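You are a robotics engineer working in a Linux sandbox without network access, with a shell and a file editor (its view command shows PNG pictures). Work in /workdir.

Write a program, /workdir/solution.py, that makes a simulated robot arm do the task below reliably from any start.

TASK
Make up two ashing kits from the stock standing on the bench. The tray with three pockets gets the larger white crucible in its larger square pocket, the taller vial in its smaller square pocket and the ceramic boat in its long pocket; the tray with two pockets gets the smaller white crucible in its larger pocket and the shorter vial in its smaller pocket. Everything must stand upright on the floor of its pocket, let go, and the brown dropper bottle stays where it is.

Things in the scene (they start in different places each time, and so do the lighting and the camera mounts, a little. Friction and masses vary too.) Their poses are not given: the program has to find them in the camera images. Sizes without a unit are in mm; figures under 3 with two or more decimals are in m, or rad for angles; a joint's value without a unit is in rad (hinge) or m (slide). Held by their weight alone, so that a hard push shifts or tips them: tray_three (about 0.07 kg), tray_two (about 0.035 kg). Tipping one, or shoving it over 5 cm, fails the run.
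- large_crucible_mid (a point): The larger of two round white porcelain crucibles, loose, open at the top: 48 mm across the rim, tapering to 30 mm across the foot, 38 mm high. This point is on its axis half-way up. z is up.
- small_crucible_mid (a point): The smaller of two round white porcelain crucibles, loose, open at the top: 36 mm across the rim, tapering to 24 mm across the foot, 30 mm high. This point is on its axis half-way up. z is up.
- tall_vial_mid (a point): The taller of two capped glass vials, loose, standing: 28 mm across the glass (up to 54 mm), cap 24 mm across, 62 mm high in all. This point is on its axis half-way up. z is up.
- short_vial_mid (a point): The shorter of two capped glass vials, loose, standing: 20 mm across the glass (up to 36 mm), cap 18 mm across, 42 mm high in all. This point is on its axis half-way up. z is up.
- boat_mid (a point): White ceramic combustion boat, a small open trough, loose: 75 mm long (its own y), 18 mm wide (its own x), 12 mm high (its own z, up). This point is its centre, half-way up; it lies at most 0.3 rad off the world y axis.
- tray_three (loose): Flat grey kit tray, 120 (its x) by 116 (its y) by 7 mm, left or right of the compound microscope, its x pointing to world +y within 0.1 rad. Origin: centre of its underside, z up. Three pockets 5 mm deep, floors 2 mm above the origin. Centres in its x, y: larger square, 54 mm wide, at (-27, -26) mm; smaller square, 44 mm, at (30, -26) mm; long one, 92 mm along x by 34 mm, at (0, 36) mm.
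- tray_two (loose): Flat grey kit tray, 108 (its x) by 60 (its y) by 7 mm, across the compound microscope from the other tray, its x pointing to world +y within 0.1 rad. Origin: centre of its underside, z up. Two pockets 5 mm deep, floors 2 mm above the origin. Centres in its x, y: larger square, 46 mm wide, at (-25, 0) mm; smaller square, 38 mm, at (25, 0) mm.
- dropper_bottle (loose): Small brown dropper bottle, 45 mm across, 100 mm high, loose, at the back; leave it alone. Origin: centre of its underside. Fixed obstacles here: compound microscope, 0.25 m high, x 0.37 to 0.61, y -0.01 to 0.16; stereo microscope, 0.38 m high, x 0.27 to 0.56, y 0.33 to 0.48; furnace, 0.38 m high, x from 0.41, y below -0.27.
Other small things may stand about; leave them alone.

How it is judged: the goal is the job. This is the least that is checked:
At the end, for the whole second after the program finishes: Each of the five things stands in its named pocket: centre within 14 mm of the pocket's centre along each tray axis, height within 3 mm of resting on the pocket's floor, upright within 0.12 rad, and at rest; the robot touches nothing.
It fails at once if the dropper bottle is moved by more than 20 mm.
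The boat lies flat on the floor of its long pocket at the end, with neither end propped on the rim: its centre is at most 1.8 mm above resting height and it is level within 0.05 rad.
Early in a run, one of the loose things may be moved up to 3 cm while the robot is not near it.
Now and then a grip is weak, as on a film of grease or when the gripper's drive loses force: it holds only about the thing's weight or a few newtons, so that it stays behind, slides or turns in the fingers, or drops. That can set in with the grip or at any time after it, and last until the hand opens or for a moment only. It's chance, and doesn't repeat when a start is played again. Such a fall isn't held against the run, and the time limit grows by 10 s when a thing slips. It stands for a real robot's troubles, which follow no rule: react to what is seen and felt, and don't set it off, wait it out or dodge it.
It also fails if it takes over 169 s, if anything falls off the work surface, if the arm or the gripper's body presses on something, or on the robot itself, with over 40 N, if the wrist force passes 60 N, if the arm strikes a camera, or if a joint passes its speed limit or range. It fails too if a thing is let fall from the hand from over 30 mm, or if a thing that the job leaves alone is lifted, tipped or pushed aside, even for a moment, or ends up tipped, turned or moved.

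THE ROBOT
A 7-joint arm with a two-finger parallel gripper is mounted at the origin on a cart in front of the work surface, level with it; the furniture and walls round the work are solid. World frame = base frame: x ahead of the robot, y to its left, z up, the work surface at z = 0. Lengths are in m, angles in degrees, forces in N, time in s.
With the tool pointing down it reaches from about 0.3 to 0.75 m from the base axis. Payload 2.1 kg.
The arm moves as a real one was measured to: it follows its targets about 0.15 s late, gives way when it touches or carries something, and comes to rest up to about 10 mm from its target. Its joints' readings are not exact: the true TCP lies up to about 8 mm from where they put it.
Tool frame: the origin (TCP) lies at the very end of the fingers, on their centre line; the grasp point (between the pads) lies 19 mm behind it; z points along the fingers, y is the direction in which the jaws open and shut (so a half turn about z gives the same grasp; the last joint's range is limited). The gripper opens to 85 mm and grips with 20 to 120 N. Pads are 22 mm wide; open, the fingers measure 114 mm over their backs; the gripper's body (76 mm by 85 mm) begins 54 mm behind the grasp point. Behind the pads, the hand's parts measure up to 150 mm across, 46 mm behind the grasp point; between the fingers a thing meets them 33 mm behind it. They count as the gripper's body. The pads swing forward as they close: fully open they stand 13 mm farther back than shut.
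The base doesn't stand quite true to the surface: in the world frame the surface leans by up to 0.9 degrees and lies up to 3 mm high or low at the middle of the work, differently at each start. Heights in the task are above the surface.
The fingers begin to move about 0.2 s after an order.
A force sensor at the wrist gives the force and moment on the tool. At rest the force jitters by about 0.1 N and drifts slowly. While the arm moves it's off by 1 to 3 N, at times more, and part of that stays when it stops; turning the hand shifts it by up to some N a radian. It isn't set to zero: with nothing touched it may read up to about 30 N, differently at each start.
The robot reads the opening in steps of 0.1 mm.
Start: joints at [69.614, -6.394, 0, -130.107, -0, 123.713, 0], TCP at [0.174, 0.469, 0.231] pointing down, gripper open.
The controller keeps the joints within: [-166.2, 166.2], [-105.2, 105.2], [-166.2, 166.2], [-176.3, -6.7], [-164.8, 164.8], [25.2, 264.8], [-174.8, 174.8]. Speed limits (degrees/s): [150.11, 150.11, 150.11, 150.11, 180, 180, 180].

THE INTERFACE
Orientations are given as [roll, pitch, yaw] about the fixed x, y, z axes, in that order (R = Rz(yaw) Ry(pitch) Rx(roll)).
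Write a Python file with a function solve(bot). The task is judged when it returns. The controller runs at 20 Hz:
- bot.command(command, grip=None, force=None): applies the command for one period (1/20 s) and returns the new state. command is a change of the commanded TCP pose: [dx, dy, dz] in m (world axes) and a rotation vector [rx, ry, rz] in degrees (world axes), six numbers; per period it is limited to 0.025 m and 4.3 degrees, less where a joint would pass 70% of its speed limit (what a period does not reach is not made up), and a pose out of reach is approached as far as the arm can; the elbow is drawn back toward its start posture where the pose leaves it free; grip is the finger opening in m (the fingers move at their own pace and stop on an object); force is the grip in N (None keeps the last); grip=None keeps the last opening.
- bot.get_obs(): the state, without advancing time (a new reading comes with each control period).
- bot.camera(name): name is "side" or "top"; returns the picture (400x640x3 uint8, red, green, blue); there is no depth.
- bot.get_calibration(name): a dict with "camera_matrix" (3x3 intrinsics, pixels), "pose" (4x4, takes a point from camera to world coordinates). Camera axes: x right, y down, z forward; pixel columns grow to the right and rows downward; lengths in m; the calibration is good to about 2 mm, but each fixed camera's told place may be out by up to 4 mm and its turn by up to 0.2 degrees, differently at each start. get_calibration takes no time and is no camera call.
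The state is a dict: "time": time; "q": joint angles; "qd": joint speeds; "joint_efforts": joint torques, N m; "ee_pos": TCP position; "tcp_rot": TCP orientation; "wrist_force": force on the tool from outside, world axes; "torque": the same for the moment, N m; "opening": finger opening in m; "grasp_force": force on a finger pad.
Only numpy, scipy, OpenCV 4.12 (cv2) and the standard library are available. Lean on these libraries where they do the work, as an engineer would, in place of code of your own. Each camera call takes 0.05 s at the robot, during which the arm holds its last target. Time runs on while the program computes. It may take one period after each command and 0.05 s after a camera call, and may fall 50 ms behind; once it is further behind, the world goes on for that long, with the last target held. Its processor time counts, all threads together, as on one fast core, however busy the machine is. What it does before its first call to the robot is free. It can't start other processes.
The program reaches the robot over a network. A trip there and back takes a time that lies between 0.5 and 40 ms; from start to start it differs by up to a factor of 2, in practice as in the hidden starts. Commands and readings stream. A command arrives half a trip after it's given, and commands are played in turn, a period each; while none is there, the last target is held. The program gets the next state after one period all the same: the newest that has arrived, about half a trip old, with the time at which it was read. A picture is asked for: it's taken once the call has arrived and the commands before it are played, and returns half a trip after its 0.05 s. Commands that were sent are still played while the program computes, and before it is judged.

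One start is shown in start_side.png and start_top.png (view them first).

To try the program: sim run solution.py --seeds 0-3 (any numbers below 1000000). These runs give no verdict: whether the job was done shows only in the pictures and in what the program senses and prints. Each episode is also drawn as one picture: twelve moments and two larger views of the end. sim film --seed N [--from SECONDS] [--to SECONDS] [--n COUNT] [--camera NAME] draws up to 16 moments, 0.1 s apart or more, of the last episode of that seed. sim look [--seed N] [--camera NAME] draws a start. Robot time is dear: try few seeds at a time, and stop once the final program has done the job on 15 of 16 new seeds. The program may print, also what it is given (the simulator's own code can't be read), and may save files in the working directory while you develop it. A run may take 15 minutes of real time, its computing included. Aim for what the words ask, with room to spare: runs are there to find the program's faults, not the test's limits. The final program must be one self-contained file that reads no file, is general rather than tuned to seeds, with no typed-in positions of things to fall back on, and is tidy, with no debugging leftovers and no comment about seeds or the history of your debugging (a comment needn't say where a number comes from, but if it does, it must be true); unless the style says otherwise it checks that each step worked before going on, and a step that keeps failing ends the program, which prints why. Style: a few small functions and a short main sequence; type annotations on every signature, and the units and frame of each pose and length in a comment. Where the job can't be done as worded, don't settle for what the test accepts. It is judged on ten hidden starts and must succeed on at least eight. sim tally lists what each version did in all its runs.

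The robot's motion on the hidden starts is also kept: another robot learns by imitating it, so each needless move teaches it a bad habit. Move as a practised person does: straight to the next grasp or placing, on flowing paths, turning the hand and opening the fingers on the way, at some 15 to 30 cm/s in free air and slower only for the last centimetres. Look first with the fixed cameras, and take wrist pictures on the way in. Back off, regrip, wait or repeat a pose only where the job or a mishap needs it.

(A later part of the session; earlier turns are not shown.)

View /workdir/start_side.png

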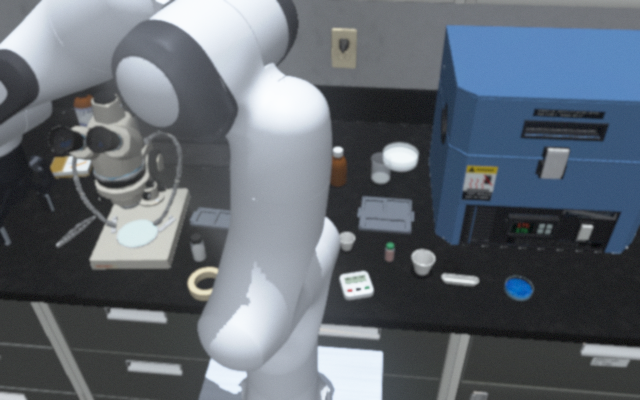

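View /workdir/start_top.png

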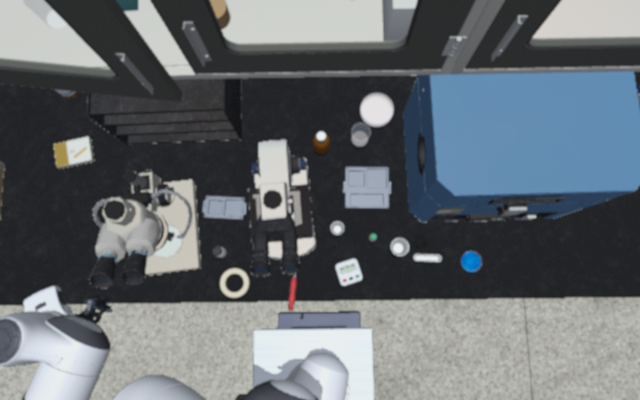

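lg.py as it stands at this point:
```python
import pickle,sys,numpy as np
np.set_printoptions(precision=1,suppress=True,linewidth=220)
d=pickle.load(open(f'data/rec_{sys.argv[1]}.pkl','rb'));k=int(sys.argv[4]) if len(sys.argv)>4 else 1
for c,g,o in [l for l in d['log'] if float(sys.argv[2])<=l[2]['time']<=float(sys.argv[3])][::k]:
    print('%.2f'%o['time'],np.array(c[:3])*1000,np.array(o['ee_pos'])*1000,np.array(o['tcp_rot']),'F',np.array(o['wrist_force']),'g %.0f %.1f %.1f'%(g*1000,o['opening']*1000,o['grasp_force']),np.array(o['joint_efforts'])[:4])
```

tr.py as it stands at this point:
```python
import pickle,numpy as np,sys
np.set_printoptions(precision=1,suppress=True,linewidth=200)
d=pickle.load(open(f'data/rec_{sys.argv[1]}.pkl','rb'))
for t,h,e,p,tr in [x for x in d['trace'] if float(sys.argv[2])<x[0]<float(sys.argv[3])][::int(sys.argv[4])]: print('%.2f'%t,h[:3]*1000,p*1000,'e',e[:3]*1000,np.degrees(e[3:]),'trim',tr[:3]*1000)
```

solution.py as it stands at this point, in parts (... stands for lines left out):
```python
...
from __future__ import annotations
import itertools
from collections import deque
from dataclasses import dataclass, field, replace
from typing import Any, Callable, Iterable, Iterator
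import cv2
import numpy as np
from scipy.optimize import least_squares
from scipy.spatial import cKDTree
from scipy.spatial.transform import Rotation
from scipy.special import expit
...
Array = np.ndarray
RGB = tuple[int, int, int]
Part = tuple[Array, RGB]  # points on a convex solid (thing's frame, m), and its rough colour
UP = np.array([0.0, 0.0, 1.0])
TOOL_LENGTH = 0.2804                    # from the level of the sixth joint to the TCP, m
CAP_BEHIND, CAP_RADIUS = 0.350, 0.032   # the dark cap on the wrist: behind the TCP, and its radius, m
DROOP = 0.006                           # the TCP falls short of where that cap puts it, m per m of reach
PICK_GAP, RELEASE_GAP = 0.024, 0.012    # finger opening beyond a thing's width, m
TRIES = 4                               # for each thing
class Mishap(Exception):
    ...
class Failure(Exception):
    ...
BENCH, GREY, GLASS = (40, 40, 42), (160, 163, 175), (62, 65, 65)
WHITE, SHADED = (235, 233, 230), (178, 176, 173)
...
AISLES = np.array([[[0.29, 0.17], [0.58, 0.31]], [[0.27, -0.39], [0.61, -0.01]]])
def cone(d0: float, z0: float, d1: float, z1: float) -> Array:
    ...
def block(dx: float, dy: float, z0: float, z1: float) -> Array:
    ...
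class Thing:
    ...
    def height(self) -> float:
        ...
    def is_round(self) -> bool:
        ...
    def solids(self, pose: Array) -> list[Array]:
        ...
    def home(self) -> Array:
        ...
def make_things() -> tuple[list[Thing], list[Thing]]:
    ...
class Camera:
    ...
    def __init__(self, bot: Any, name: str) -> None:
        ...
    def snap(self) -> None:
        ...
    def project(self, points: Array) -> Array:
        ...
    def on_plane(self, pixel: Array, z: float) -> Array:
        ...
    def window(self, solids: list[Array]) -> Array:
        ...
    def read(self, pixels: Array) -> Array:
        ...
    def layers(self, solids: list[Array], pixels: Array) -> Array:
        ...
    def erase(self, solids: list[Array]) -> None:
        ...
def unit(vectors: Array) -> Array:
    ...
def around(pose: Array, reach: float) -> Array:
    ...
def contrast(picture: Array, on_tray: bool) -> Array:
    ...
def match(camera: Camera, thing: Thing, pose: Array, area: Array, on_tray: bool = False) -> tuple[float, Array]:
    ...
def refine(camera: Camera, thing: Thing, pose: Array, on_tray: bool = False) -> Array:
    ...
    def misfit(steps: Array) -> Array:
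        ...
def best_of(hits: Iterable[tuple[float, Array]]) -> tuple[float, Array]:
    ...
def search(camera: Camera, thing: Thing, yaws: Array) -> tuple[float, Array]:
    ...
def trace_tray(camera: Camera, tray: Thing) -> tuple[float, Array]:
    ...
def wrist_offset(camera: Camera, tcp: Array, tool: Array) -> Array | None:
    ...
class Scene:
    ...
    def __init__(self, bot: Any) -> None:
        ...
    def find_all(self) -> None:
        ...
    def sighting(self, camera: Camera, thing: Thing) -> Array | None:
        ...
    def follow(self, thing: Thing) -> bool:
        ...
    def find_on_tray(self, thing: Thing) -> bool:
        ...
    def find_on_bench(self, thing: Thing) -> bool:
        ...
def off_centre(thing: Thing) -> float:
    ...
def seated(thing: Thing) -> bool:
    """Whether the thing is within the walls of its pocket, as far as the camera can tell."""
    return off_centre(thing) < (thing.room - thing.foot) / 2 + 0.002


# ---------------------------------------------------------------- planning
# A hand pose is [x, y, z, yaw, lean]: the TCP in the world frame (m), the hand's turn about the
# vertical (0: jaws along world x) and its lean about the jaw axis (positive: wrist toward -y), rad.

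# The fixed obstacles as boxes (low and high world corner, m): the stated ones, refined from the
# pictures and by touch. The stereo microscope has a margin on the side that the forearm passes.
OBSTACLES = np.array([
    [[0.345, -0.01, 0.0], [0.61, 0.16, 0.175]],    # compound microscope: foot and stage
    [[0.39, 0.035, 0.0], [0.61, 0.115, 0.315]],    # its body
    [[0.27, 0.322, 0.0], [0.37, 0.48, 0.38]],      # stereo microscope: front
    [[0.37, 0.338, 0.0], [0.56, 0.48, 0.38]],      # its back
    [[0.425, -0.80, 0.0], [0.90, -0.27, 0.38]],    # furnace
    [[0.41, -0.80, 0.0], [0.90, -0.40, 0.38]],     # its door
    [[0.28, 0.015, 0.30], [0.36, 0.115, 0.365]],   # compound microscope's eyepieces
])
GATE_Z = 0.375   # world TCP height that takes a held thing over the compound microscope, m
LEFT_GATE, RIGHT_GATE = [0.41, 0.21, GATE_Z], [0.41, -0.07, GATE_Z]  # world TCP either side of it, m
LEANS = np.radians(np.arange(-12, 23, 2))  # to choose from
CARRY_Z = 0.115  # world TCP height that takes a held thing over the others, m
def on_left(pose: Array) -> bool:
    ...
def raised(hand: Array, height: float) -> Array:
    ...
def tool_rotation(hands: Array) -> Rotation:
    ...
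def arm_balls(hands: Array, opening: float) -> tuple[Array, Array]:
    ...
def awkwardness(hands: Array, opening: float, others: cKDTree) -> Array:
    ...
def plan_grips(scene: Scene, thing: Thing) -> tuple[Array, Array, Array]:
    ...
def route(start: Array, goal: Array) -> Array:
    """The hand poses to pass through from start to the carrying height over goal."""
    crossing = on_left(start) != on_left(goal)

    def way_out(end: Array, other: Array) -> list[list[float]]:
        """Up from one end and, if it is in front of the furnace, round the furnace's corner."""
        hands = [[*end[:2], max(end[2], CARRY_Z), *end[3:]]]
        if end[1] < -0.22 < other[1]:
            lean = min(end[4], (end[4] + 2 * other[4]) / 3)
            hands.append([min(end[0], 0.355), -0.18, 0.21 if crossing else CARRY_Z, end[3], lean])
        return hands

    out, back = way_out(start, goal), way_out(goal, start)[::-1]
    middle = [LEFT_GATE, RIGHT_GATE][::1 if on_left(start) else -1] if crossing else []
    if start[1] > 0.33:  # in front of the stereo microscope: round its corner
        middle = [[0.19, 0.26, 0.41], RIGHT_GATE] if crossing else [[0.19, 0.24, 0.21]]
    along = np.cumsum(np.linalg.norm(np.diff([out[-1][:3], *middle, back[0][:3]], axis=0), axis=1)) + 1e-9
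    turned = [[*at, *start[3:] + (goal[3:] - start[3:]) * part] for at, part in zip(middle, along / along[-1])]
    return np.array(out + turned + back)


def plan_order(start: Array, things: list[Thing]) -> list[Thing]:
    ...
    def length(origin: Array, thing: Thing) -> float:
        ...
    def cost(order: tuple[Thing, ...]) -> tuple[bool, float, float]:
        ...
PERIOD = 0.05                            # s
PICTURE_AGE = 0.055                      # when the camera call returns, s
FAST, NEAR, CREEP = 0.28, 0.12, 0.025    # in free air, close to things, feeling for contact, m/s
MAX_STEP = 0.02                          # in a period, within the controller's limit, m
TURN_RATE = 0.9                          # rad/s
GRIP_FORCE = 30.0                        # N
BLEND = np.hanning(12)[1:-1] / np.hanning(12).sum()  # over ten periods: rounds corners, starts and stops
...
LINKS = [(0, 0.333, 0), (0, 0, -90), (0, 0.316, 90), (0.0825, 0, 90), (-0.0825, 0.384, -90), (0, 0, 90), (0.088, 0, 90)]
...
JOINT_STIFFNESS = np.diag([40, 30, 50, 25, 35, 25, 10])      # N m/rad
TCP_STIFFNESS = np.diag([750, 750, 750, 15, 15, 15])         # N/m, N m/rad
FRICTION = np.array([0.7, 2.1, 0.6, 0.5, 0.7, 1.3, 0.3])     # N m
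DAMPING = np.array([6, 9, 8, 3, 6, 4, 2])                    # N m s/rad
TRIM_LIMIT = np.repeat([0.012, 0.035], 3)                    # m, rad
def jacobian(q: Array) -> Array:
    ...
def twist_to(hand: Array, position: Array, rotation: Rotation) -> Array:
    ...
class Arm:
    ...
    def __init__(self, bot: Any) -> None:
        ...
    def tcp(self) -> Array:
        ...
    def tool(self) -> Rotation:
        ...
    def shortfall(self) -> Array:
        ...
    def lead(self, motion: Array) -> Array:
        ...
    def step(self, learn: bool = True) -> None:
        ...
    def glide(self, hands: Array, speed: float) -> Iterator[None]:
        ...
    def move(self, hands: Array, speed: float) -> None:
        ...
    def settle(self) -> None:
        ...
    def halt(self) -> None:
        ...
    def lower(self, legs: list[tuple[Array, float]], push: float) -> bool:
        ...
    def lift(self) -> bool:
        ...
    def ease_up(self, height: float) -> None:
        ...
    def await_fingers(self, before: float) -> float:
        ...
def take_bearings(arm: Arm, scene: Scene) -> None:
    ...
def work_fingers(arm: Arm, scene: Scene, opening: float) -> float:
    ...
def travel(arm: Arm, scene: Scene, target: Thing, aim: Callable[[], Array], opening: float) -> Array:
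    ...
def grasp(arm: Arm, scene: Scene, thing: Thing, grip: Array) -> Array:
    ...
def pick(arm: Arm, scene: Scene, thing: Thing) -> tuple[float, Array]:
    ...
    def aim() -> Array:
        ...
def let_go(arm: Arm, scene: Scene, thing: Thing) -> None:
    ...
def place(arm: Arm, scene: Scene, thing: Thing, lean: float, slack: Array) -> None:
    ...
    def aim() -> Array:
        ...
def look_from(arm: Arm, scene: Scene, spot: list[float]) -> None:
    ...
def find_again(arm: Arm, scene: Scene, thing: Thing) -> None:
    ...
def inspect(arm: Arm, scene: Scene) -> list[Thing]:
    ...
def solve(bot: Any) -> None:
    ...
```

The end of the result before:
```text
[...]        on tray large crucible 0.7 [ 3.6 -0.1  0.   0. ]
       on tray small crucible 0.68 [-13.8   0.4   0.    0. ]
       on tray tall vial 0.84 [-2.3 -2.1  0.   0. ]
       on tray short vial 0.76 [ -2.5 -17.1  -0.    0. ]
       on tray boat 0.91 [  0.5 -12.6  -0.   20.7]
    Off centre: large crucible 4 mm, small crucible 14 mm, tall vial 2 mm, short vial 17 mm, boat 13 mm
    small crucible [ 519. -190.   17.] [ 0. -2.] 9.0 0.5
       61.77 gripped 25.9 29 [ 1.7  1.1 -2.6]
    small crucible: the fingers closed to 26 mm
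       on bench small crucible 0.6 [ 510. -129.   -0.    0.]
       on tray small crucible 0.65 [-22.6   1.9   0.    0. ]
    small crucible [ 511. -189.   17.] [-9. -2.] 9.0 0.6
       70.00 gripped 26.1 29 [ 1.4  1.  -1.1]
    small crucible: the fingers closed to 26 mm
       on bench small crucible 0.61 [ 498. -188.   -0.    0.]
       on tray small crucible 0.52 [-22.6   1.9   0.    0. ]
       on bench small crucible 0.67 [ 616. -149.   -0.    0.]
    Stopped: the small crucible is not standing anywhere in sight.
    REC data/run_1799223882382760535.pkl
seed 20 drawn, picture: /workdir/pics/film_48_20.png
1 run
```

```bash
cd /workdir && python - <<'E'
import pickle,cv2,numpy as np
d=pickle.load(open('data/rec_20.pkl','rb'))
ims=[]
for t in (24.3,32.5,56,66,74):
    P=min([p for p in d['pics'] if p[0]=='top'],key=lambda p:abs(p[3]['time']-t));S=min([p for p in d['pics'] if p[0]=='side'],key=lambda p:abs(p[3]['time']-t))
    print(P[3]['time'],S[3]['time'])
    ims.append(np.vstack([cv2.resize(P[1][160:220,335:395,::-1],None,fx=6,fy=6,interpolation=cv2.INTER_CUBIC),cv2.resize(S[1][180:240,360:420,::-1],None,fx=6,fy=6,interpolation=cv2.INTER_CUBIC)]))
cv2.imwrite('m.png',np.hstack(ims))
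E
python lg.py 20 28.1 29.6 2 | cut -c1-130
```

View /workdir/m.png

```text
24.3167 24.375
32.5 32.55
56.3167 56.375
65.4417 65.5
73.625 73.6833
28.10 [ 0.4 -0.2 -1.3] [ 555.3 -186.    28.3] [179.9   1.8  90. ] F [ 8.1 -2.1  1.2] g 0 32.9 29.8 [  1.  -40.4  -0.1  20. ]
28.20 [ 0.5 -0.3 -1.1] [ 555.4 -186.1   25.7] [180.    1.9  90. ] F [ 7.8 -2.1  1.4] g 0 32.9 29.8 [  1.  -40.3  -0.1  19.9]
28.30 [ 0.2 -0.1 -1.2] [ 556.1 -186.5   23.7] [-180.     1.9   90. ] F [ 5.9 -1.3  7.3] g 0 32.9 30.5 [  1.  -40.2  -0.1  19.6]
28.40 [ 0.1 -0.1 -1.4] [ 557.7 -187.4   23.7] [179.9   2.   90. ] F [ 6.9 -1.4  6.4] g 0 32.9 30.1 [  1.  -38.5  -0.2  18.5]
28.50 [-0.7  0.2  6.4] [ 558.6 -187.7   23.7] [179.9   2.   90. ] F [ 6.4 -1.3  7.6] g 48 32.9 30.1 [  0.9 -37.1  -0.3  17.8]
28.72 [ 0. -0.  0.] [ 558.9 -187.8   23.7] [179.9   2.1  90. ] F [ 7.7 -1.6  2.2] g 48 39.9 0.0 [  1.  -40.   -0.3  19.2]
28.82 [-0.7  0.2  0.9] [ 558.6 -187.9   23.1] [180.    2.1  90. ] F [ 7.3 -1.8  1.6] g 48 48.0 0.0 [  1.  -40.4  -0.2  19.4]
28.92 [-4.5  1.5  7.4] [ 558.4 -188.    22.8] [180.    2.1  90. ] F [ 7.3 -1.7  1.6] g 48 48.0 0.0 [  1.1 -41.8  -0.1  19.8]
29.02 [-1.2  0.4  1.7] [ 559.5 -188.3   23.8] [179.9   2.1  90. ] F [ 7.1 -1.6  1.3] g 48 48.0 0.0 [  0.9 -45.2  -0.1  20.2]
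29.12 [-0.8  0.2  3.3] [ 560.3 -188.7   27.1] [179.9   2.1  90. ] F [ 6.9 -1.6  1.4] g 48 48.0 0.0 [  0.1 -44.6  -0.3  19.2]
29.22 [-0.9  0.3  5. ] [ 560.1 -189.2   32. ] [180.    2.2  90. ] F [ 7.6 -1.5  1. ] g 48 48.0 0.0 [ -1.1 -44.8  -0.4  19.1]
29.32 [-1.   0.3  7.2] [ 559.4 -190.    39.2] [-179.9    2.2   89.9] F [ 8.  -1.6  1.3] g 48 48.0 0.0 [ -1.1 -45.2  -0.2  19.4]
29.42 [-0.2  0.3 10.3] [ 558.5 -191.1   49.8] [-179.8    2.2   89.8] F [ 7.8 -1.4  0.7] g 42 48.0 0.0 [ -0.8 -45.6   0.1  20. ]
29.52 [-0.7  0.1 11.6] [ 558.1 -191.7   65.3] [-179.8    2.1   89.8] F [ 8.2 -2.1  0.6] g 42 48.0 0.0 [ -0.7 -45.9   0.4  20.7]
```

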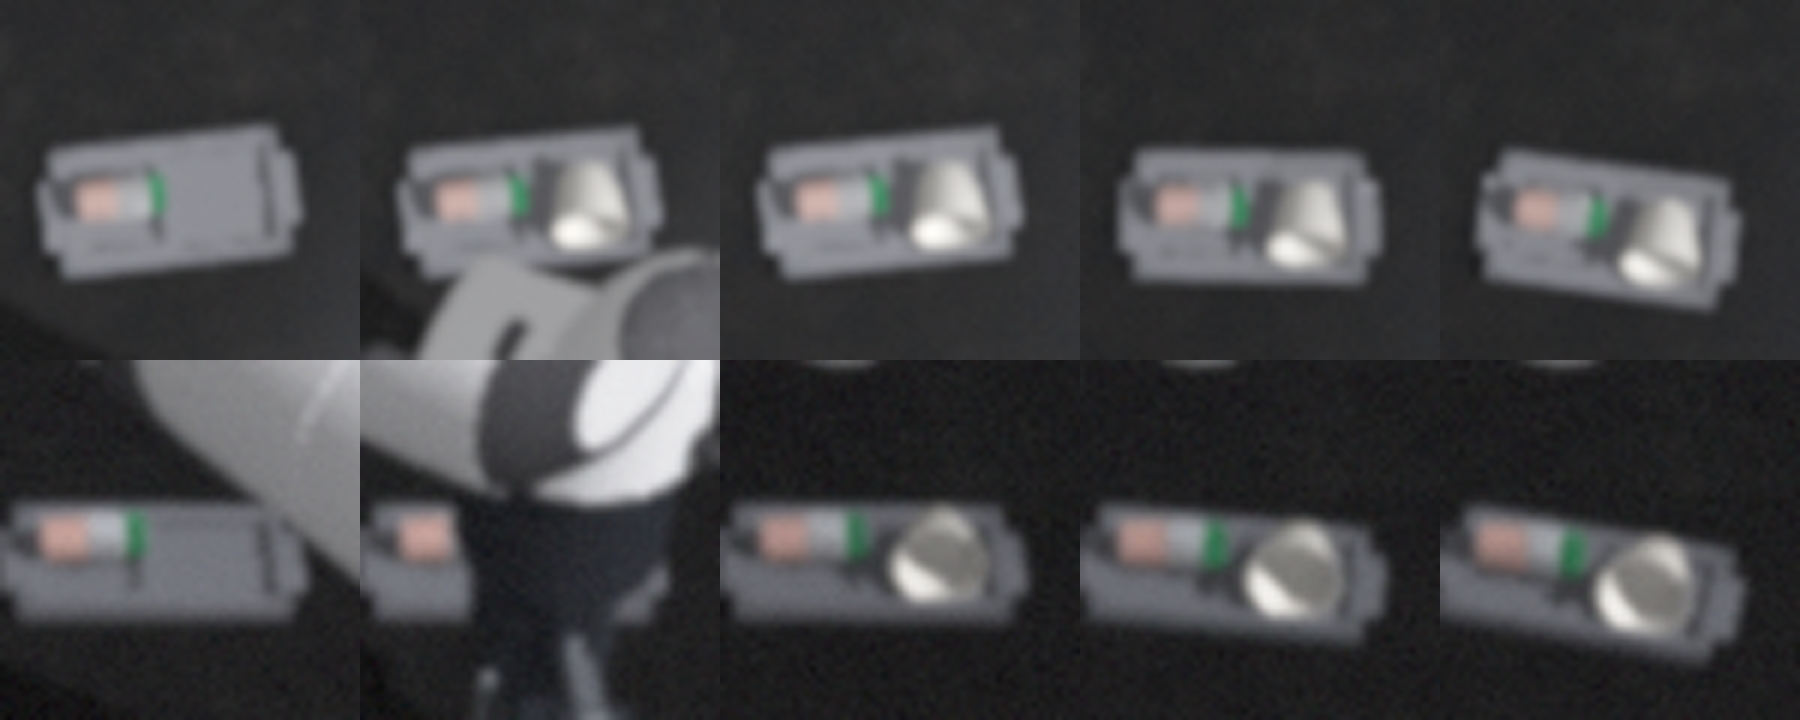

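```bash
cd /workdir && sed -i "s/,'short vial':\[0,0.015,0,0,0\],'small crucible':\[0.02,0,0,0,0\]//" inj.py && sim run inj.py --seeds 21 | tee out2.txt | grep -v bias;  mv $(awk '/REC/{print $2}' out2.txt) data/rec_21.pkl
```

```text
seed 21: ran (46.45 s, 0.3 s of it while the program computed)
  peaks (forces smoothed over 0.04 s; joint_speed as a share of its limit): {'wrist_N': 15.55, 'joint_speed': 0.67}
  printed:
    short vial [355. 264.  17.] [36. 22.] 18.0 3.5
       4.14 gripped 18.8 32 [ 2.4  2.3 -3.5]
       7.47 placed [ 1.2  3.  -0.6] 18.8 31
    large crucible [ 342. -318.   20.] [18. -4.] 0.0 0.4
       14.01 gripped 45.1 31 [ 0.3 -0.2 -0.3]
       18.04 placed [ 1.2 -0.7 -2.6] 45.1 31
    boat [432. -70.   6.] [-2. 14.] -5.0 2.8
       touch 6.3
       22.39 gripped 16.1 29 [2.  0.2 9.5]
       25.51 placed [ 2. 12. -0.] 16.1 30
    tall vial [ 364. -231.   26.] [9. 2.] 0.0 0.6
       29.40 gripped 27.0 31 [-1.7  1.7 -1.6]
       33.12 placed [ 1.3 -1.  -2.5] 27.0 32
    small crucible [ 399. -152.   15.] [0. 8.] 9.0 0.7
       36.86 gripped 33.0 30 [-0.  -0.  -0.7]
       42.73 placed [ 1.4 -0.4 -3.1] 33.0 30
       on tray large crucible 0.73 [2.4 1.9 0.  0. ]
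       on tray small crucible 0.87 [ 0.9 -0.9  0.   0. ]
       on tray tall vial 0.73 [3.  2.5 0.  0. ]
       on tray short vial 0.96 [ 2.   6.1 -0.   0. ]
       on tray boat 0.88 [ 3.2 -1.6 -0.  25.7]
    Off centre: large crucible 2 mm, small crucible 1 mm, tall vial 3 mm, short vial 6 mm, boat 3 mm
    Both kits are made up.
    REC data/run_1799224177183609994.pkl
seed 21 drawn, picture: /workdir/pics/film_49_21.png
1 run
```

```bash
cd /workdir && python tr.py 21 22.3 27 3 | sed 's/ e .*trim/ trim/'; python lg.py 21 23 25.7 3; python - <<'E'
import pickle,numpy as np
np.set_printoptions(precision=2,suppress=True,linewidth=200)
L=pickle.load(open('data/rec_21.pkl','rb'))['log']
for c,g,o in L:
    r=np.abs(o['qd'])/[150,150,150,150,180,180,180]
    if r.max()>0.5: print(round(o['time'],2),r,np.array(c),np.array(o['ee_pos']),np.array(o['q']))
E
```

```text
22.34 [433.6 -70.9  12.5] [436.5 -71.   15.5] trim [ 5.5 -0.1 -1. ]
22.49 [433.6 -70.9  14. ] [436.5 -71.   15.6] trim [ 4.5 -0.  -2.1]
22.64 [433.6 -70.9  23.1] [436.  -70.6  16.5] trim [ 3.4 -0.  -3. ]
22.79 [433.6 -70.9  43. ] [434.8 -69.5  21.2] trim [ 2.7 -0.2 -3. ]
22.94 [433.6 -70.9  73. ] [434.5 -68.4  36.3] trim [ 2.5 -0.7 -2.1]
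23.15 [435.8 -73.5 102. ] [433.9 -68.9  74.2] trim [ 2.4 -0.8 -1.7]
23.30 [448.9 -89.1 114. ] [432.  -69.1  98.7] trim [ 2.5 -1.  -1.7]
23.45 [ 473.  -117.7  115. ] [439.7 -75.2 113.4] trim [ 3.  -1.7 -1.9]
23.60 [ 497.  -146.3  113.6] [459.6 -98.5 115.6] trim [ 3.4 -2.2 -2. ]
23.75 [ 510.2 -161.9  105. ] [ 486.5 -132.9  112. ] trim [ 3.5 -2.4 -2. ]
23.90 [ 512.4 -164.6   89.5] [ 508.7 -151.7  107.4] trim [ 3.6 -2.5 -2. ]
24.11 [ 512.4 -164.6   72.5] [ 517.  -156.    97.6] trim [ 3.1 -3.2 -2.7]
24.26 [ 512.1 -164.6   57. ] [ 516.7 -156.    84.8] trim [ 2.1 -5.2 -5.3]
24.41 [ 511.6 -164.6   45.6] [ 513.4 -156.3   65. ] trim [ 1.4 -7.2 -7.5]
24.56 [ 511.5 -164.7   36.9] [ 510.9 -157.2   44.9] trim [ 1.4 -9.1 -8. ]
24.71 [ 511.5 -164.7   29.9] [ 510.3 -157.4   33.8] trim [  1.7 -11.2  -6.8]
24.86 [ 511.5 -164.7   25.3] [ 511.3 -157.2   29.8] trim [  2.  -12.   -5.6]
25.01 [ 511.5 -164.7   21.5] [ 512.4 -156.1   27.5] trim [  1.9 -12.   -5.5]
25.16 [ 511.5 -164.7   17.8] [ 512.8 -154.5   24.2] trim [  1.5 -12.   -6.2]
25.31 [ 511.5 -164.7   14.1] [ 512.9 -153.6   19.9] trim [  1. -12.  -7.]
25.46 [ 511.5 -164.7   10.4] [ 513.5 -152.6   17.5] trim [  0.5 -12.   -7.5]
25.73 [ 511.5 -164.7   17.5] [ 514.2 -152.2   17.7] trim [  0.5 -12.   -7.5]
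25.88 [ 511.5 -164.7   17.9] [ 514.3 -152.    17.7] trim [ -0.2 -12.   -7.5]
26.02 [ 511.5 -164.7   22.9] [ 514.5 -151.9   17.9] trim [ -1.2 -12.   -7.5]
26.18 [ 511.5 -164.7   35.8] [ 513.5 -151.2   18.2] trim [ -2.2 -12.   -6.8]
26.32 [ 511.5 -164.7   59.2] [ 509.  -148.3   20.1] trim [ -2.5 -12.   -4. ]
26.48 [ 508.  -165.    91.5] [ 507.8 -147.3   34.5] trim [ -2.  -12.   -1.1]
26.62 [ 487.4 -167.4  111.6] [ 511.1 -149.4   71.8] trim [ -2.  -12.   -0.1]
26.77 [ 449.7 -171.6  115. ] [ 509.8 -164.   117. ] trim [ -2.3 -12.   -0. ]
26.93 [ 408.7 -176.4  115. ] [ 474.4 -177.3  133.6] trim [ -2.9 -12.   -0.4]
23.10 [-0.2  0.1 10.7] [434.8 -68.8  55.9] [-179.5  -13.8   87.9] F [-4.6  4.5  0.2] g 0 16.1 29.3 [ -0.5 -30.5  -0.2  16.4]
23.25 [ 2.4 -0.9  6. ] [432.9 -68.7  82.5] [-179.6  -13.9   87.9] F [-5.4  5.6 -0.8] g 0 16.1 29.3 [ -1.  -28.9  -0.9  19.7]
23.40 [ 6.5 -6.8  0.2] [433.  -69.8 105.5] [-179.2  -14.4   88.1] F [-6.   5.7  0.6] g 0 16.1 29.3 [ -1.7 -22.2  -1.4  20.9]
23.55 [  8.9 -10.5   0.1] [445.1 -81.  115.3] [-178.5  -15.    88. ] F [-5.4  6.1  1.1] g 0 16.1 29.3 [ -2.6 -23.6  -2.2  21.6]
23.70 [ 8.1 -9.9  0.7] [ 468.2 -109.4  114.6] [-178.1  -15.1   87. ] F [-5.7  5.  -0.8] g 0 16.1 29.3 [ -1.7 -29.6  -1.2  21.6]
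23.85 [ 3.8 -4.4 -2.1] [ 495.1 -144.1  110.4] [-178.8  -14.9   85.9] F [-3.7  4.5 -1. ] g 0 16.1 29.3 [  0.4 -34.5   0.9  19.4]
24.00 [-0.   0.1 -5.5] [ 512.5 -153.1  105.9] [179.6 -13.8  86.3] F [-3.9  4.6 -0.4] g 0 16.1 29.3 [ -7.3 -31.   -6.   19.4]
24.21 [-0.4 -0.6 -6.5] [ 516.9 -155.9   93.5] [178.8 -13.   86.2] F [-4.7  4.6 -0.3] g 0 16.1 29.3 [ -8.  -30.8  -6.2  18.6]
24.36 [-0.7 -0.6 -5.8] [ 516.  -156.1   79.3] [179.  -12.6  86.2] F [-4.9  4.5  0.2] g 0 16.1 29.3 [ -9.5 -30.1  -7.   18.1]
24.51 [-0.5 -0.6 -3.9] [ 512.3 -156.7   57.6] [179.5 -12.4  86.1] F [-5.2  5.7 -0.9] g 0 16.1 29.3 [-10.6 -34.   -7.4  19.6]
24.66 [ 0.2 -0.7 -2.6] [ 510.5 -157.3   40.1] [179.8 -12.3  86. ] F [-4.6  5.  -0.7] g 0 16.1 29.3 [-11.7 -35.7  -8.2  20.5]
24.81 [ 0.3 -0.8 -1.7] [ 510.4 -157.3   32. ] [179.8 -12.3  85.9] F [-4.8  4.6 -1.3] g 0 16.1 29.3 [-13.2 -34.4  -9.5  20.5]
24.96 [-0.   0.  -1.2] [ 511.8 -156.9   29.1] [179.7 -12.4  85.9] F [-4.6  4.5 -0.4] g 0 16.1 29.3 [-14.7 -33.  -10.8  20.3]
25.11 [-0.1  0.  -1.4] [ 512.6 -155.6   26.5] [179.7 -12.7  85.8] F [-4.7  4.7 -0.6] g 0 16.1 29.3 [-15.8 -32.7 -11.7  20.2]
25.26 [-0.2  0.  -1.5] [ 512.9 -154.1   22.9] [179.8 -13.   85.7] F [-4.5  4.6 -0.8] g 0 16.1 29.3 [-16.7 -32.8 -12.4  20. ]
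25.41 [-0.2  0.  -1.4] [ 512.8 -153.4   18.4] [179.9 -13.1  85.6] F [-4.5  4.4 -0.8] g 0 16.1 29.3 [-16.8 -33.1 -12.5  19.9]
25.56 [-0.7  0.2  5.8] [ 513.7 -152.4   17.6] [179.8 -13.3  85.5] F [-5.5  4.1  5.5] g 30 16.1 30.0 [-17.3 -30.6 -12.9  18.4]
1.9 [0.29 0.51 0.44 0.26 0.2  0.13 0.52] [ 0.01  0.   -0.01  0.86  0.24  1.74] [0.25 0.25 0.17] [  68.89  -36.51  -38.13 -164.04   -4.35  136.52  -71.3 ]
1.95 [0.33 0.51 0.45 0.27 0.3  0.1  0.58] [ 0.01  0.   -0.01  0.85  0.25  1.72] [0.26 0.25 0.16] [  71.24  -32.66  -41.48 -162.05   -2.09  137.57  -76.26]
2.0 [0.36 0.51 0.46 0.28 0.36 0.07 0.62] [ 0.01  0.   -0.01  0.81  0.15  1.62] [0.27 0.25 0.15] [  73.85  -28.82  -44.91 -159.99    0.88  138.35  -81.65]
2.05 [0.38 0.5  0.46 0.28 0.41 0.03 0.65] [ 0.01  0.   -0.01  0.73 -0.04  1.42] [0.28 0.25 0.14] [  76.63  -25.05  -48.36 -157.9     4.35  138.8   -87.34]
2.1 [0.41 0.49 0.48 0.28 0.45 0.   0.66] [ 0.01  0.   -0.01  0.6  -0.28  1.13] [0.29 0.25 0.14] [  79.6   -21.38  -51.89 -155.79    8.25  138.89  -93.21]
2.15 [0.41 0.48 0.47 0.27 0.5  0.   0.67] [ 0.01  0.   -0.    0.43 -0.48  0.81] [0.3  0.26 0.13] [  82.72  -17.77  -55.47 -153.73   12.54  138.89  -99.18]
2.2 [0.35 0.48 0.39 0.24 0.54 0.   0.66] [ 0.01  0.   -0.    0.27 -0.62  0.5 ] [0.31 0.26 0.12] [  85.65  -14.18  -58.75 -151.81   17.24  138.89 -105.16]
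2.25 [0.23 0.48 0.25 0.23 0.53 0.04 0.61] [ 0.    0.   -0.    0.12 -0.63  0.26] [0.33 0.26 0.12] [  87.87  -10.59  -61.2  -150.05   22.11  138.7  -110.93]
2.3 [0.09 0.45 0.09 0.21 0.47 0.05 0.52] [ 0.   -0.   -0.   -0.01 -0.51  0.12] [0.34 0.26 0.11] [  89.06   -7.12  -62.46 -148.41   26.65  138.28 -116.06]
```

```bash
cd /workdir && cat > t18.py <<'E'
import pickle,sys,numpy as np
from main import *
np.set_printoptions(precision=2,suppress=True,linewidth=200)
for s in sys.argv[1:]:
    L=pickle.load(open(f'data/rec_{s}.pkl','rb'))['log'];t=np.array([l[2]['time'] for l in L]);T=np.array([l[2]['joint_efforts'] for l in L]);Q=np.array([l[2]['q'] for l in L]);V=np.abs([l[2]['qd'] for l in L])/[150,150,150,150,180,180,180]
    m=np.abs(np.convolve(T[:,0],np.ones(9)/9,'same'));i=m.argmax();k=V.max(1).argmax()
    print(s,'j1 %.1f at %.1f'%(m[i],t[i]),np.array(L[i][2]['ee_pos']),'| speed %.2f j%d at %.1f'%(V.max(),V[k].argmax()+1,t[k]),'| q3',Q[:,2].min().round(),Q[:,2].max().round(),'q7',Q[:,6].min().round(),'q4',Q[:,3].min().round())
h=np.array([[.512,-.1531,.106,np.radians(-3.7),np.radians(13.8)],[.5137,-.1524,.0176,np.radians(-4.5),np.radians(13.3)],[.5104,-.1573,.032,np.radians(-4),np.radians(12.3)]])
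c,r=arm_balls(h,.02);b=np.maximum(OBSTACLES[:,0]-c[...,None,:],c[...,None,:]-OBSTACLES[:,1]);g=np.linalg.norm(b.clip(0),axis=-1)-r[:,None];print(g[...,4]*1000)
E
python t18.py $(seq 4 21); cat kin.py t8.py
```

```text
4 j1 2.7 at 43.0 [ 0.41 -0.06  0.37] | speed 0.47 j2 at 1.9 | q3 -30.0 21.0 q7 -145.0 q4 -164.0
5 j1 2.9 at 17.8 [ 0.54 -0.18  0.1 ] | speed 0.45 j2 at 1.9 | q3 -31.0 23.0 q7 -153.0 q4 -164.0
6 j1 2.4 at 25.3 [0.4  0.2  0.38] | speed 0.38 j4 at 34.1 | q3 -48.0 28.0 q7 -146.0 q4 -158.0
7 j1 2.6 at 22.0 [ 0.58 -0.19  0.1 ] | speed 0.46 j7 at 39.7 | q3 -33.0 18.0 q7 -136.0 q4 -160.0
8 j1 2.6 at 30.3 [ 0.41 -0.06  0.37] | speed 0.48 j2 at 1.9 | q3 -27.0 27.0 q7 -146.0 q4 -165.0
9 j1 2.6 at 52.7 [0.53 0.3  0.09] | speed 0.50 j2 at 43.3 | q3 -38.0 25.0 q7 -155.0 q4 -166.0
10 j1 2.7 at 46.9 [ 0.57 -0.19  0.11] | speed 0.47 j2 at 2.0 | q3 -31.0 21.0 q7 -152.0 q4 -164.0
11 j1 2.6 at 52.0 [ 0.42 -0.06  0.37] | speed 0.47 j2 at 1.9 | q3 -28.0 19.0 q7 -152.0 q4 -165.0
12 j1 2.9 at 52.0 [0.52 0.29 0.09] | speed 0.48 j2 at 1.9 | q3 -36.0 23.0 q7 -146.0 q4 -166.0
13 j1 2.6 at 9.7 [0.41 0.2  0.38] | speed 0.46 j2 at 2.0 | q3 -33.0 17.0 q7 -152.0 q4 -164.0
14 j1 2.9 at 43.4 [ 0.53 -0.18  0.11] | speed 0.47 j2 at 2.0 | q3 -29.0 27.0 q7 -148.0 q4 -166.0
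15 j1 2.6 at 9.7 [0.41 0.2  0.38] | speed 0.58 j7 at 2.1 | q3 -49.0 30.0 q7 -150.0 q4 -169.0
16 j1 2.6 at 51.7 [0.53 0.28 0.09] | speed 0.46 j2 at 1.9 | q3 -34.0 27.0 q7 -143.0 q4 -162.0
17 j1 2.9 at 32.8 [ 0.56 -0.13  0.12] | speed 0.46 j2 at 1.9 | q3 -20.0 20.0 q7 -149.0 q4 -165.0
18 j1 3.0 at 30.5 [ 0.54 -0.13  0.12] | speed 0.36 j7 at 40.5 | q3 -37.0 25.0 q7 -162.0 q4 -155.0
19 j1 2.5 at 9.6 [0.41 0.21 0.38] | speed 0.67 j7 at 2.2 | q3 -56.0 23.0 q7 -138.0 q4 -170.0
20 j1 3.0 at 55.2 [0.52 0.28 0.1 ] | speed 0.46 j2 at 1.9 | q3 -33.0 24.0 q7 -147.0 q4 -165.0
21 j1 17.6 at 25.9 [ 0.51 -0.15  0.02] | speed 0.67 j7 at 2.1 | q3 -63.0 20.0 q7 -153.0 q4 -171.0
[[112.61 167.14  43.07  11.06  11.3   24.2   72.38  48.72  83.03  96.6  103.16  77.44  94.54 101.87]
 [115.64 147.79  50.92   0.12  14.17  26.64  74.31  50.37  84.95  97.83 104.09  78.15  95.32 102.52]
 [115.3  149.28  48.89   0.61  13.49  25.11  73.31  47.32  80.85  93.38  99.27  74.8   91.15  97.88]]
import numpy as np
from util import *
from scipy.spatial.transform import Rotation as R
LIM=np.radians([150,150,150,150,180,180,180])*.7*.05
def stepq(q,c,g=np.array([0,1,1,1,1,1,0])*.9,w=np.ones(7)):
    F=fk(q)[-1];p=(F@[0,0,.2804,1])[:3]+c[:3];M=R.from_rotvec(c[3:],degrees=True)*R.from_matrix(F[:3,:3]);q1=q.copy()
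    for it in range(3):
        J=jac(q1);F=fk(q1)[-1];e=np.r_[p-(F@[0,0,.2804,1])[:3],(M*R.from_matrix(F[:3,:3]).inv()).as_rotvec()]
        P=w[:,None]*np.linalg.pinv(J*w);dq=P@e
        if it==0:dq+=(np.eye(7)-P@J)@(g*np.radians(Q0-q))*.05
        q1=q1+np.degrees(dq)
    s=np.abs(np.radians(q1-q)/LIM).max();return q+(q1-q)/max(s,1),s
if __name__=='__main__':
    import pickle
    np.set_printoptions(precision=1,suppress=True,linewidth=200)
    for g in([0,1,1,1,1,1,0],[0,.5,.5,.5,.5,.5,0],[0,0,1,0,0,0,0],[0,0,1,0,1,0,0],[0,2,2,2,2,2,0]):
      for f in('rec_0','rec_1'):
        L=pickle.load(open(f'data/{f}.pkl','rb'))['log'][:440 if f=='rec_0' else None];q=Q0.copy();Q=[]
        for c,_,o in L: q,s=stepq(q,np.array(c),np.array(g));Q.append(q)
        e=np.array(Q)[:-3]-[l[2]['q'] for l in L[3:]];print(g,f,e.std(0),abs(e).max(0))
from p12 import *
import p12,pickle,sys
from kin import stepq,fk,Q0
from multiprocessing import Pool
class B:
    def __init__(s,d): s.d=d
    def get_calibration(s,n): return s.d['cal'][n]
    def camera(s,n): return s.d[n]
np.set_printoptions(precision=0,suppress=True,linewidth=220)
N='bulge fore wrist cap l6 l7 prot body kn f2 f1 kn f2 f1'.split();ON='stage body sterF sterB furn door eye'.split()
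def path(a,b):
    r=route(a,b);W=np.vstack([a,a+[0,0,.03,0,0],r,b]);v=[.12,*[.28]*len(r),.08]
    o=np.vstack([np.linspace(p,q,int(max(np.linalg.norm((p-q)[:3])/s,abs(p-q)[3:].max()/1.2)/.05)+1,endpoint=False) for p,q,s in zip(W,W[1:],v)]);o=np.vstack([[a]*10,o,[b]*20]);k=np.hanning(12)[1:-1];k/=k.sum()
    return np.array([np.convolve(c,k,'valid') for c in o.T]).T
def run(q,H,op):
    S=[];C=[];Q=[]
    for h in H:
        F=fk(q)[-1];c=np.r_[h[:3]-(F@[0,0,.2804,1])[:3],(tool_rotation(h[3],h[4])*Rotation.from_matrix(F[:3,:3]).inv()).as_rotvec(degrees=True)]
        q,s=stepq(q,c,np.array([0,.5,.75,.5,.75,.5,0]));S.append(s);F=fk(q);c,r=arm_balls(h[None],op);c=c[0];Q.append(q)
        c[0]=(F[4]@[0,.08,0,1])[:3];c[1]=(F[4]@[0,.085,-.08,1])[:3];c[2]=F[4][:3,3];C.append(c)
    C=np.array(C)[...,None,:];b=np.maximum(OBSTACLES[:,0]-C,C-OBSTACLES[:,1]);g=(np.linalg.norm(b.clip(0),axis=-1)+b.max(-1).clip(None,0)-r[:,None])
    e=g[...,-1].min();g=g[...,:-1];i=np.unravel_index(g.argmin(),g.shape);Q=np.array(Q)
    return q,'%3.0f %-5s %-5s@%2d%% eye%4.0f sp %.1f q3 %3.0f q7 %3.0f q4 %3.0f'%(g.min()*1000,N[i[1]],ON[i[2]],i[0]*99/len(H),min(e*1000,99),max(S),abs(Q[:,2]).max(),abs(Q[:,6]).max(),-Q[:,3].min()),g.min(),max(S),abs(Q[:,2]).max()
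def one(s):
    sc=Scene(B(pickle.load(open(f'data/still_{s}.pkl','rb'))));h=np.array([.174,.469,.231,-.356,0]);q=Q0.copy();out=[]
    for t in plan_order(h,sc.stock):
        a,p=plan_grip(sc,t);q,t1,*m1=run(q,path(h,a),t.width+.024);q,t2,*m2=run(q,path(a,p),t.width)
        out.append((f'{s:2} {t.name[:7]:7} {a[:2]*1000} {p[:2]*1000} '+'%3.0f %3.0f %3.0f'%tuple(np.degrees([a[3],p[3],a[4]]))+f' | {t1} | {t2}',m1,m2));t.pose=t.home();h=p
    return out
R=sum(Pool(4).map(one,range(16)),[])
for t,a,b in R:
    if min(a[0],b[0])<.002 or max(a[1],b[1])>.8 or max(a[2],b[2])>65:print(t)
```

```bash
cd /workdir && cat > t19.py <<'E'
from main import *
from kin import stepq,fk,Q0
np.set_printoptions(precision=0,suppress=True,linewidth=220)
N='bulge fore wrist cap l6 l7 prot body kn f2 f1 kn f2 f1'.split();ON='stage body sterF sterB furn door eye'.split()
def path(a,r,b):
    W=np.vstack([a,r,b]);v=[*[.28]*len(r),.08]
    o=np.vstack([np.linspace(p,q,int(max(np.linalg.norm((p-q)[:3])/s,abs(p-q)[3:].max()/.9)/.05)+1,endpoint=False) for p,q,s in zip(W,W[1:],v)]);o=np.vstack([[a]*10,o,[b]*20])
    return np.array([np.convolve(c,BLEND,'valid') for c in o.T]).T
def run(q,H,op):
    S=[];C=[];Q=[]
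    for h in H:
        F=fk(q)[-1];c=np.r_[h[:3]-(F@[0,0,.2804,1])[:3],(tool_rotation(h)*Rotation.from_matrix(F[:3,:3]).inv()).as_rotvec(degrees=True)]
        q,s=stepq(q,c,np.array([0,.5,.75,.5,.75,.5,0]));S.append(s);F=fk(q);c,r=arm_balls(h[None],op);c=c[0];Q.append(q)
        c[0]=(F[4]@[0,.08,0,1])[:3];c[1]=(F[4]@[0,.085,-.08,1])[:3];c[2]=F[4][:3,3];C.append(c)
    C=np.array(C)[...,None,:];b=np.maximum(OBSTACLES[:,0]-C,C-OBSTACLES[:,1]);g=(np.linalg.norm(b.clip(0),axis=-1)+b.max(-1).clip(None,0)-r[:,None])
    g=g[...,:-1];i=np.unravel_index(g.argmin(),g.shape);Q=np.array(Q)
    return '%3.0f %-5s %-5s@%2d%% sp %.2f q3 %3.0f q4 %3.0f'%(g.min()*1000,N[i[1]],ON[i[2]],i[0]*99/len(H),max(S),abs(Q[:,2]).max(),-Q[:,3].min())
a=np.array([.174,.469,.231,-.356,0])
for b in ([.355,.264,.017,36,22],[.345,.245,.017,36,22],[.356,.253,.017,27,16],[.352,.251,.02,-18,-2],[.368,.255,.017,-27,4],[.35,.25,.006,17,4]):
    b=np.array(b,float);b[3:]=np.radians(b[3:]);print(b[:3]*1000,np.degrees(b[3:]))
    for via,fy,fl in (([.19,.24,.21],.55,.55),([.19,.24,.21],.55,0),([.19,.24,.21],1,.2),([.2,.25,.22],.55,0),([.21,.24,.23],.55,.2)):
        r=[[*via,a[3]+(b[3]-a[3])*fy,b[4]*fl],[*b[:2],CARRY_Z,*b[3:]]];print('  ',via,fy,fl,run(Q0.copy(),path(a,r,b),.05))
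E
python t19.py
```

```text
[355. 264.  17.] [36. 22.]
   [0.19, 0.24, 0.21] 0.55 0.55  -1 bulge sterF@81% sp 0.93 q3  55 q4 169
   [0.19, 0.24, 0.21] 0.55 0  -0 bulge sterF@81% sp 1.17 q3  50 q4 164
   [0.19, 0.24, 0.21] 1 0.2   0 bulge sterF@82% sp 0.74 q3  45 q4 164
   [0.2, 0.25, 0.22] 0.55 0  -0 bulge sterF@80% sp 1.16 q3  49 q4 162
   [0.21, 0.24, 0.23] 0.55 0.2  -0 bulge sterF@81% sp 1.01 q3  50 q4 162
[345. 245.  17.] [36. 22.]
   [0.19, 0.24, 0.21] 0.55 0.55 -11 cap   body @82% sp 0.91 q3  57 q4 169
   [0.19, 0.24, 0.21] 0.55 0 -11 cap   body @82% sp 1.16 q3  53 q4 165
   [0.19, 0.24, 0.21] 1 0.2 -11 cap   body @83% sp 0.74 q3  47 q4 164
   [0.2, 0.25, 0.22] 0.55 0 -11 cap   body @81% sp 1.17 q3  52 q4 162
   [0.21, 0.24, 0.23] 0.55 0.2 -11 cap   body @82% sp 1.00 q3  53 q4 163
[356. 253.  17.] [27. 16.]
   [0.19, 0.24, 0.21] 0.55 0.55  -4 bulge sterF@82% sp 0.79 q3  45 q4 168
   [0.19, 0.24, 0.21] 0.55 0  -4 bulge sterF@82% sp 0.89 q3  42 q4 164
   [0.19, 0.24, 0.21] 1 0.2  -3 bulge sterF@82% sp 0.62 q3  40 q4 164
   [0.2, 0.25, 0.22] 0.55 0  -4 bulge sterF@82% sp 0.89 q3  41 q4 161
   [0.21, 0.24, 0.23] 0.55 0.2  -4 bulge sterF@82% sp 0.84 q3  42 q4 162
[352. 251.  20.] [-18.  -2.]
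   [0.19, 0.24, 0.21] 0.55 0.55   6 bulge sterF@80% sp 0.51 q3  16 q4 162
   [0.19, 0.24, 0.21] 0.55 0   6 bulge sterF@80% sp 0.52 q3  16 q4 162
   [0.19, 0.24, 0.21] 1 0.2   6 bulge sterF@80% sp 0.52 q3  16 q4 162
   [0.2, 0.25, 0.22] 0.55 0   6 bulge sterF@80% sp 0.49 q3  16 q4 160
   [0.21, 0.24, 0.23] 0.55 0.2   6 bulge sterF@80% sp 0.50 q3  16 q4 159
[368. 255.  17.] [-27.   4.]
   [0.19, 0.24, 0.21] 0.55 0.55   1 bulge sterF@81% sp 0.51 q3  18 q4 165
   [0.19, 0.24, 0.21] 0.55 0   1 bulge sterF@81% sp 0.48 q3  18 q4 163
   [0.19, 0.24, 0.21] 1 0.2   1 bulge sterF@81% sp 0.49 q3  18 q4 164
   [0.2, 0.25, 0.22] 0.55 0   1 bulge sterF@81% sp 0.46 q3  18 q4 160
   [0.21, 0.24, 0.23] 0.55 0.2   1 bulge sterF@81% sp 0.52 q3  18 q4 160
[350. 250.   6.] [17.  4.]
   [0.19, 0.24, 0.21] 0.55 0.55  -5 bulge sterF@81% sp 0.52 q3  26 q4 164
   [0.19, 0.24, 0.21] 0.55 0  -4 bulge sterF@81% sp 0.52 q3  26 q4 163
   [0.19, 0.24, 0.21] 1 0.2  -4 bulge sterF@81% sp 0.51 q3  25 q4 163
   [0.2, 0.25, 0.22] 0.55 0  -4 bulge sterF@81% sp 0.51 q3  26 q4 160
   [0.21, 0.24, 0.23] 0.55 0.2  -5 bulge sterF@81% sp 0.54 q3  26 q4 160
```

```bash
cd /workdir && python - <<'E'
s=open('main.py').read()
def rep(a,b):
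    global s
    assert s.count(a)==1,a
    s=s.replace(a,b)
rep('''    if start[1] > 0.33:  # in front of the stereo microscope: round its corner
        middle = [[0.19, 0.26, 0.41], RIGHT_GATE] if crossing else [[0.19, 0.24, 0.21]]
''','''    if start[1] > 0.33 and crossing:  # in front of the stereo microscope: round its corner
        middle[0] = [0.19, 0.26, 0.41]
    elif start[1] > 0.33:  # so near the base, leaning would swing the elbow: turn first
        out.append([0.19, 0.24, 0.21, goal[3], goal[4] / 5])
''')
rep("[[0.425, -0.80, 0.0], [0.90, -0.27, 0.38]],    # furnace","[[0.425, -0.80, 0.0], [0.90, -0.265, 0.38]],   # furnace")
rep("The stereo microscope has a margin on the side that the forearm passes.","The stereo microscope and the furnace have a margin toward the aisles.")
open('main.py','w').write(s)
E
grep -v '#DBG' main.py > solution.py; python -m pyflakes solution.py; awk 'length>120{print FILENAME": "FNR": "length}' solution.py; grep -n -i -e trace\\b -e dbg -e seed solution.py; sim run solution.py --seeds 100-103
```

```text
seed 100: ran (46.46 s, 0.13 s of it while the program computed)
  peaks (forces smoothed over 0.04 s; joint_speed as a share of its limit): {'wrist_N': 17.78, 'joint_speed': 0.46}
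  printed:
    Off centre: large crucible 1 mm, small crucible 2 mm, tall vial 3 mm, short vial 3 mm, boat 2 mm
    Both kits are made up.
seed 101: ran (50.06 s, 0.07 s of it while the program computed)
  peaks (forces smoothed over 0.04 s; joint_speed as a share of its limit): {'wrist_N': 19.08, 'joint_speed': 0.45}
  printed:
    Off centre: large crucible 7 mm, small crucible 3 mm, tall vial 3 mm, short vial 2 mm, boat 1 mm
    Both kits are made up.
seed 102: ran (46.18 s, 0.25 s of it while the program computed)
  peaks (forces smoothed over 0.04 s; joint_speed as a share of its limit): {'wrist_N': 15.06, 'joint_speed': 0.49}
  printed:
    Off centre: large crucible 2 mm, small crucible 1 mm, tall vial 2 mm, short vial 4 mm, boat 1 mm
    Both kits are made up.
seed 103: ran (55.16 s, 0.19 s of it while the program computed)
  peaks (forces smoothed over 0.04 s; joint_speed as a share of its limit): {'wrist_N': 17.72, 'joint_speed': 0.46}
  printed:
    Off centre: large crucible 3 mm, small crucible 4 mm, tall vial 2 mm, short vial 6 mm, boat 1 mm
    Both kits are made up.
seed 100 drawn, picture: /workdir/pics/film_53_100.png
seed 101 drawn, picture: /workdir/pics/film_53_101.png
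seed 102 drawn, picture: /workdir/pics/film_53_102.png
seed 103 drawn, picture: /workdir/pics/film_53_103.png
4 run
```

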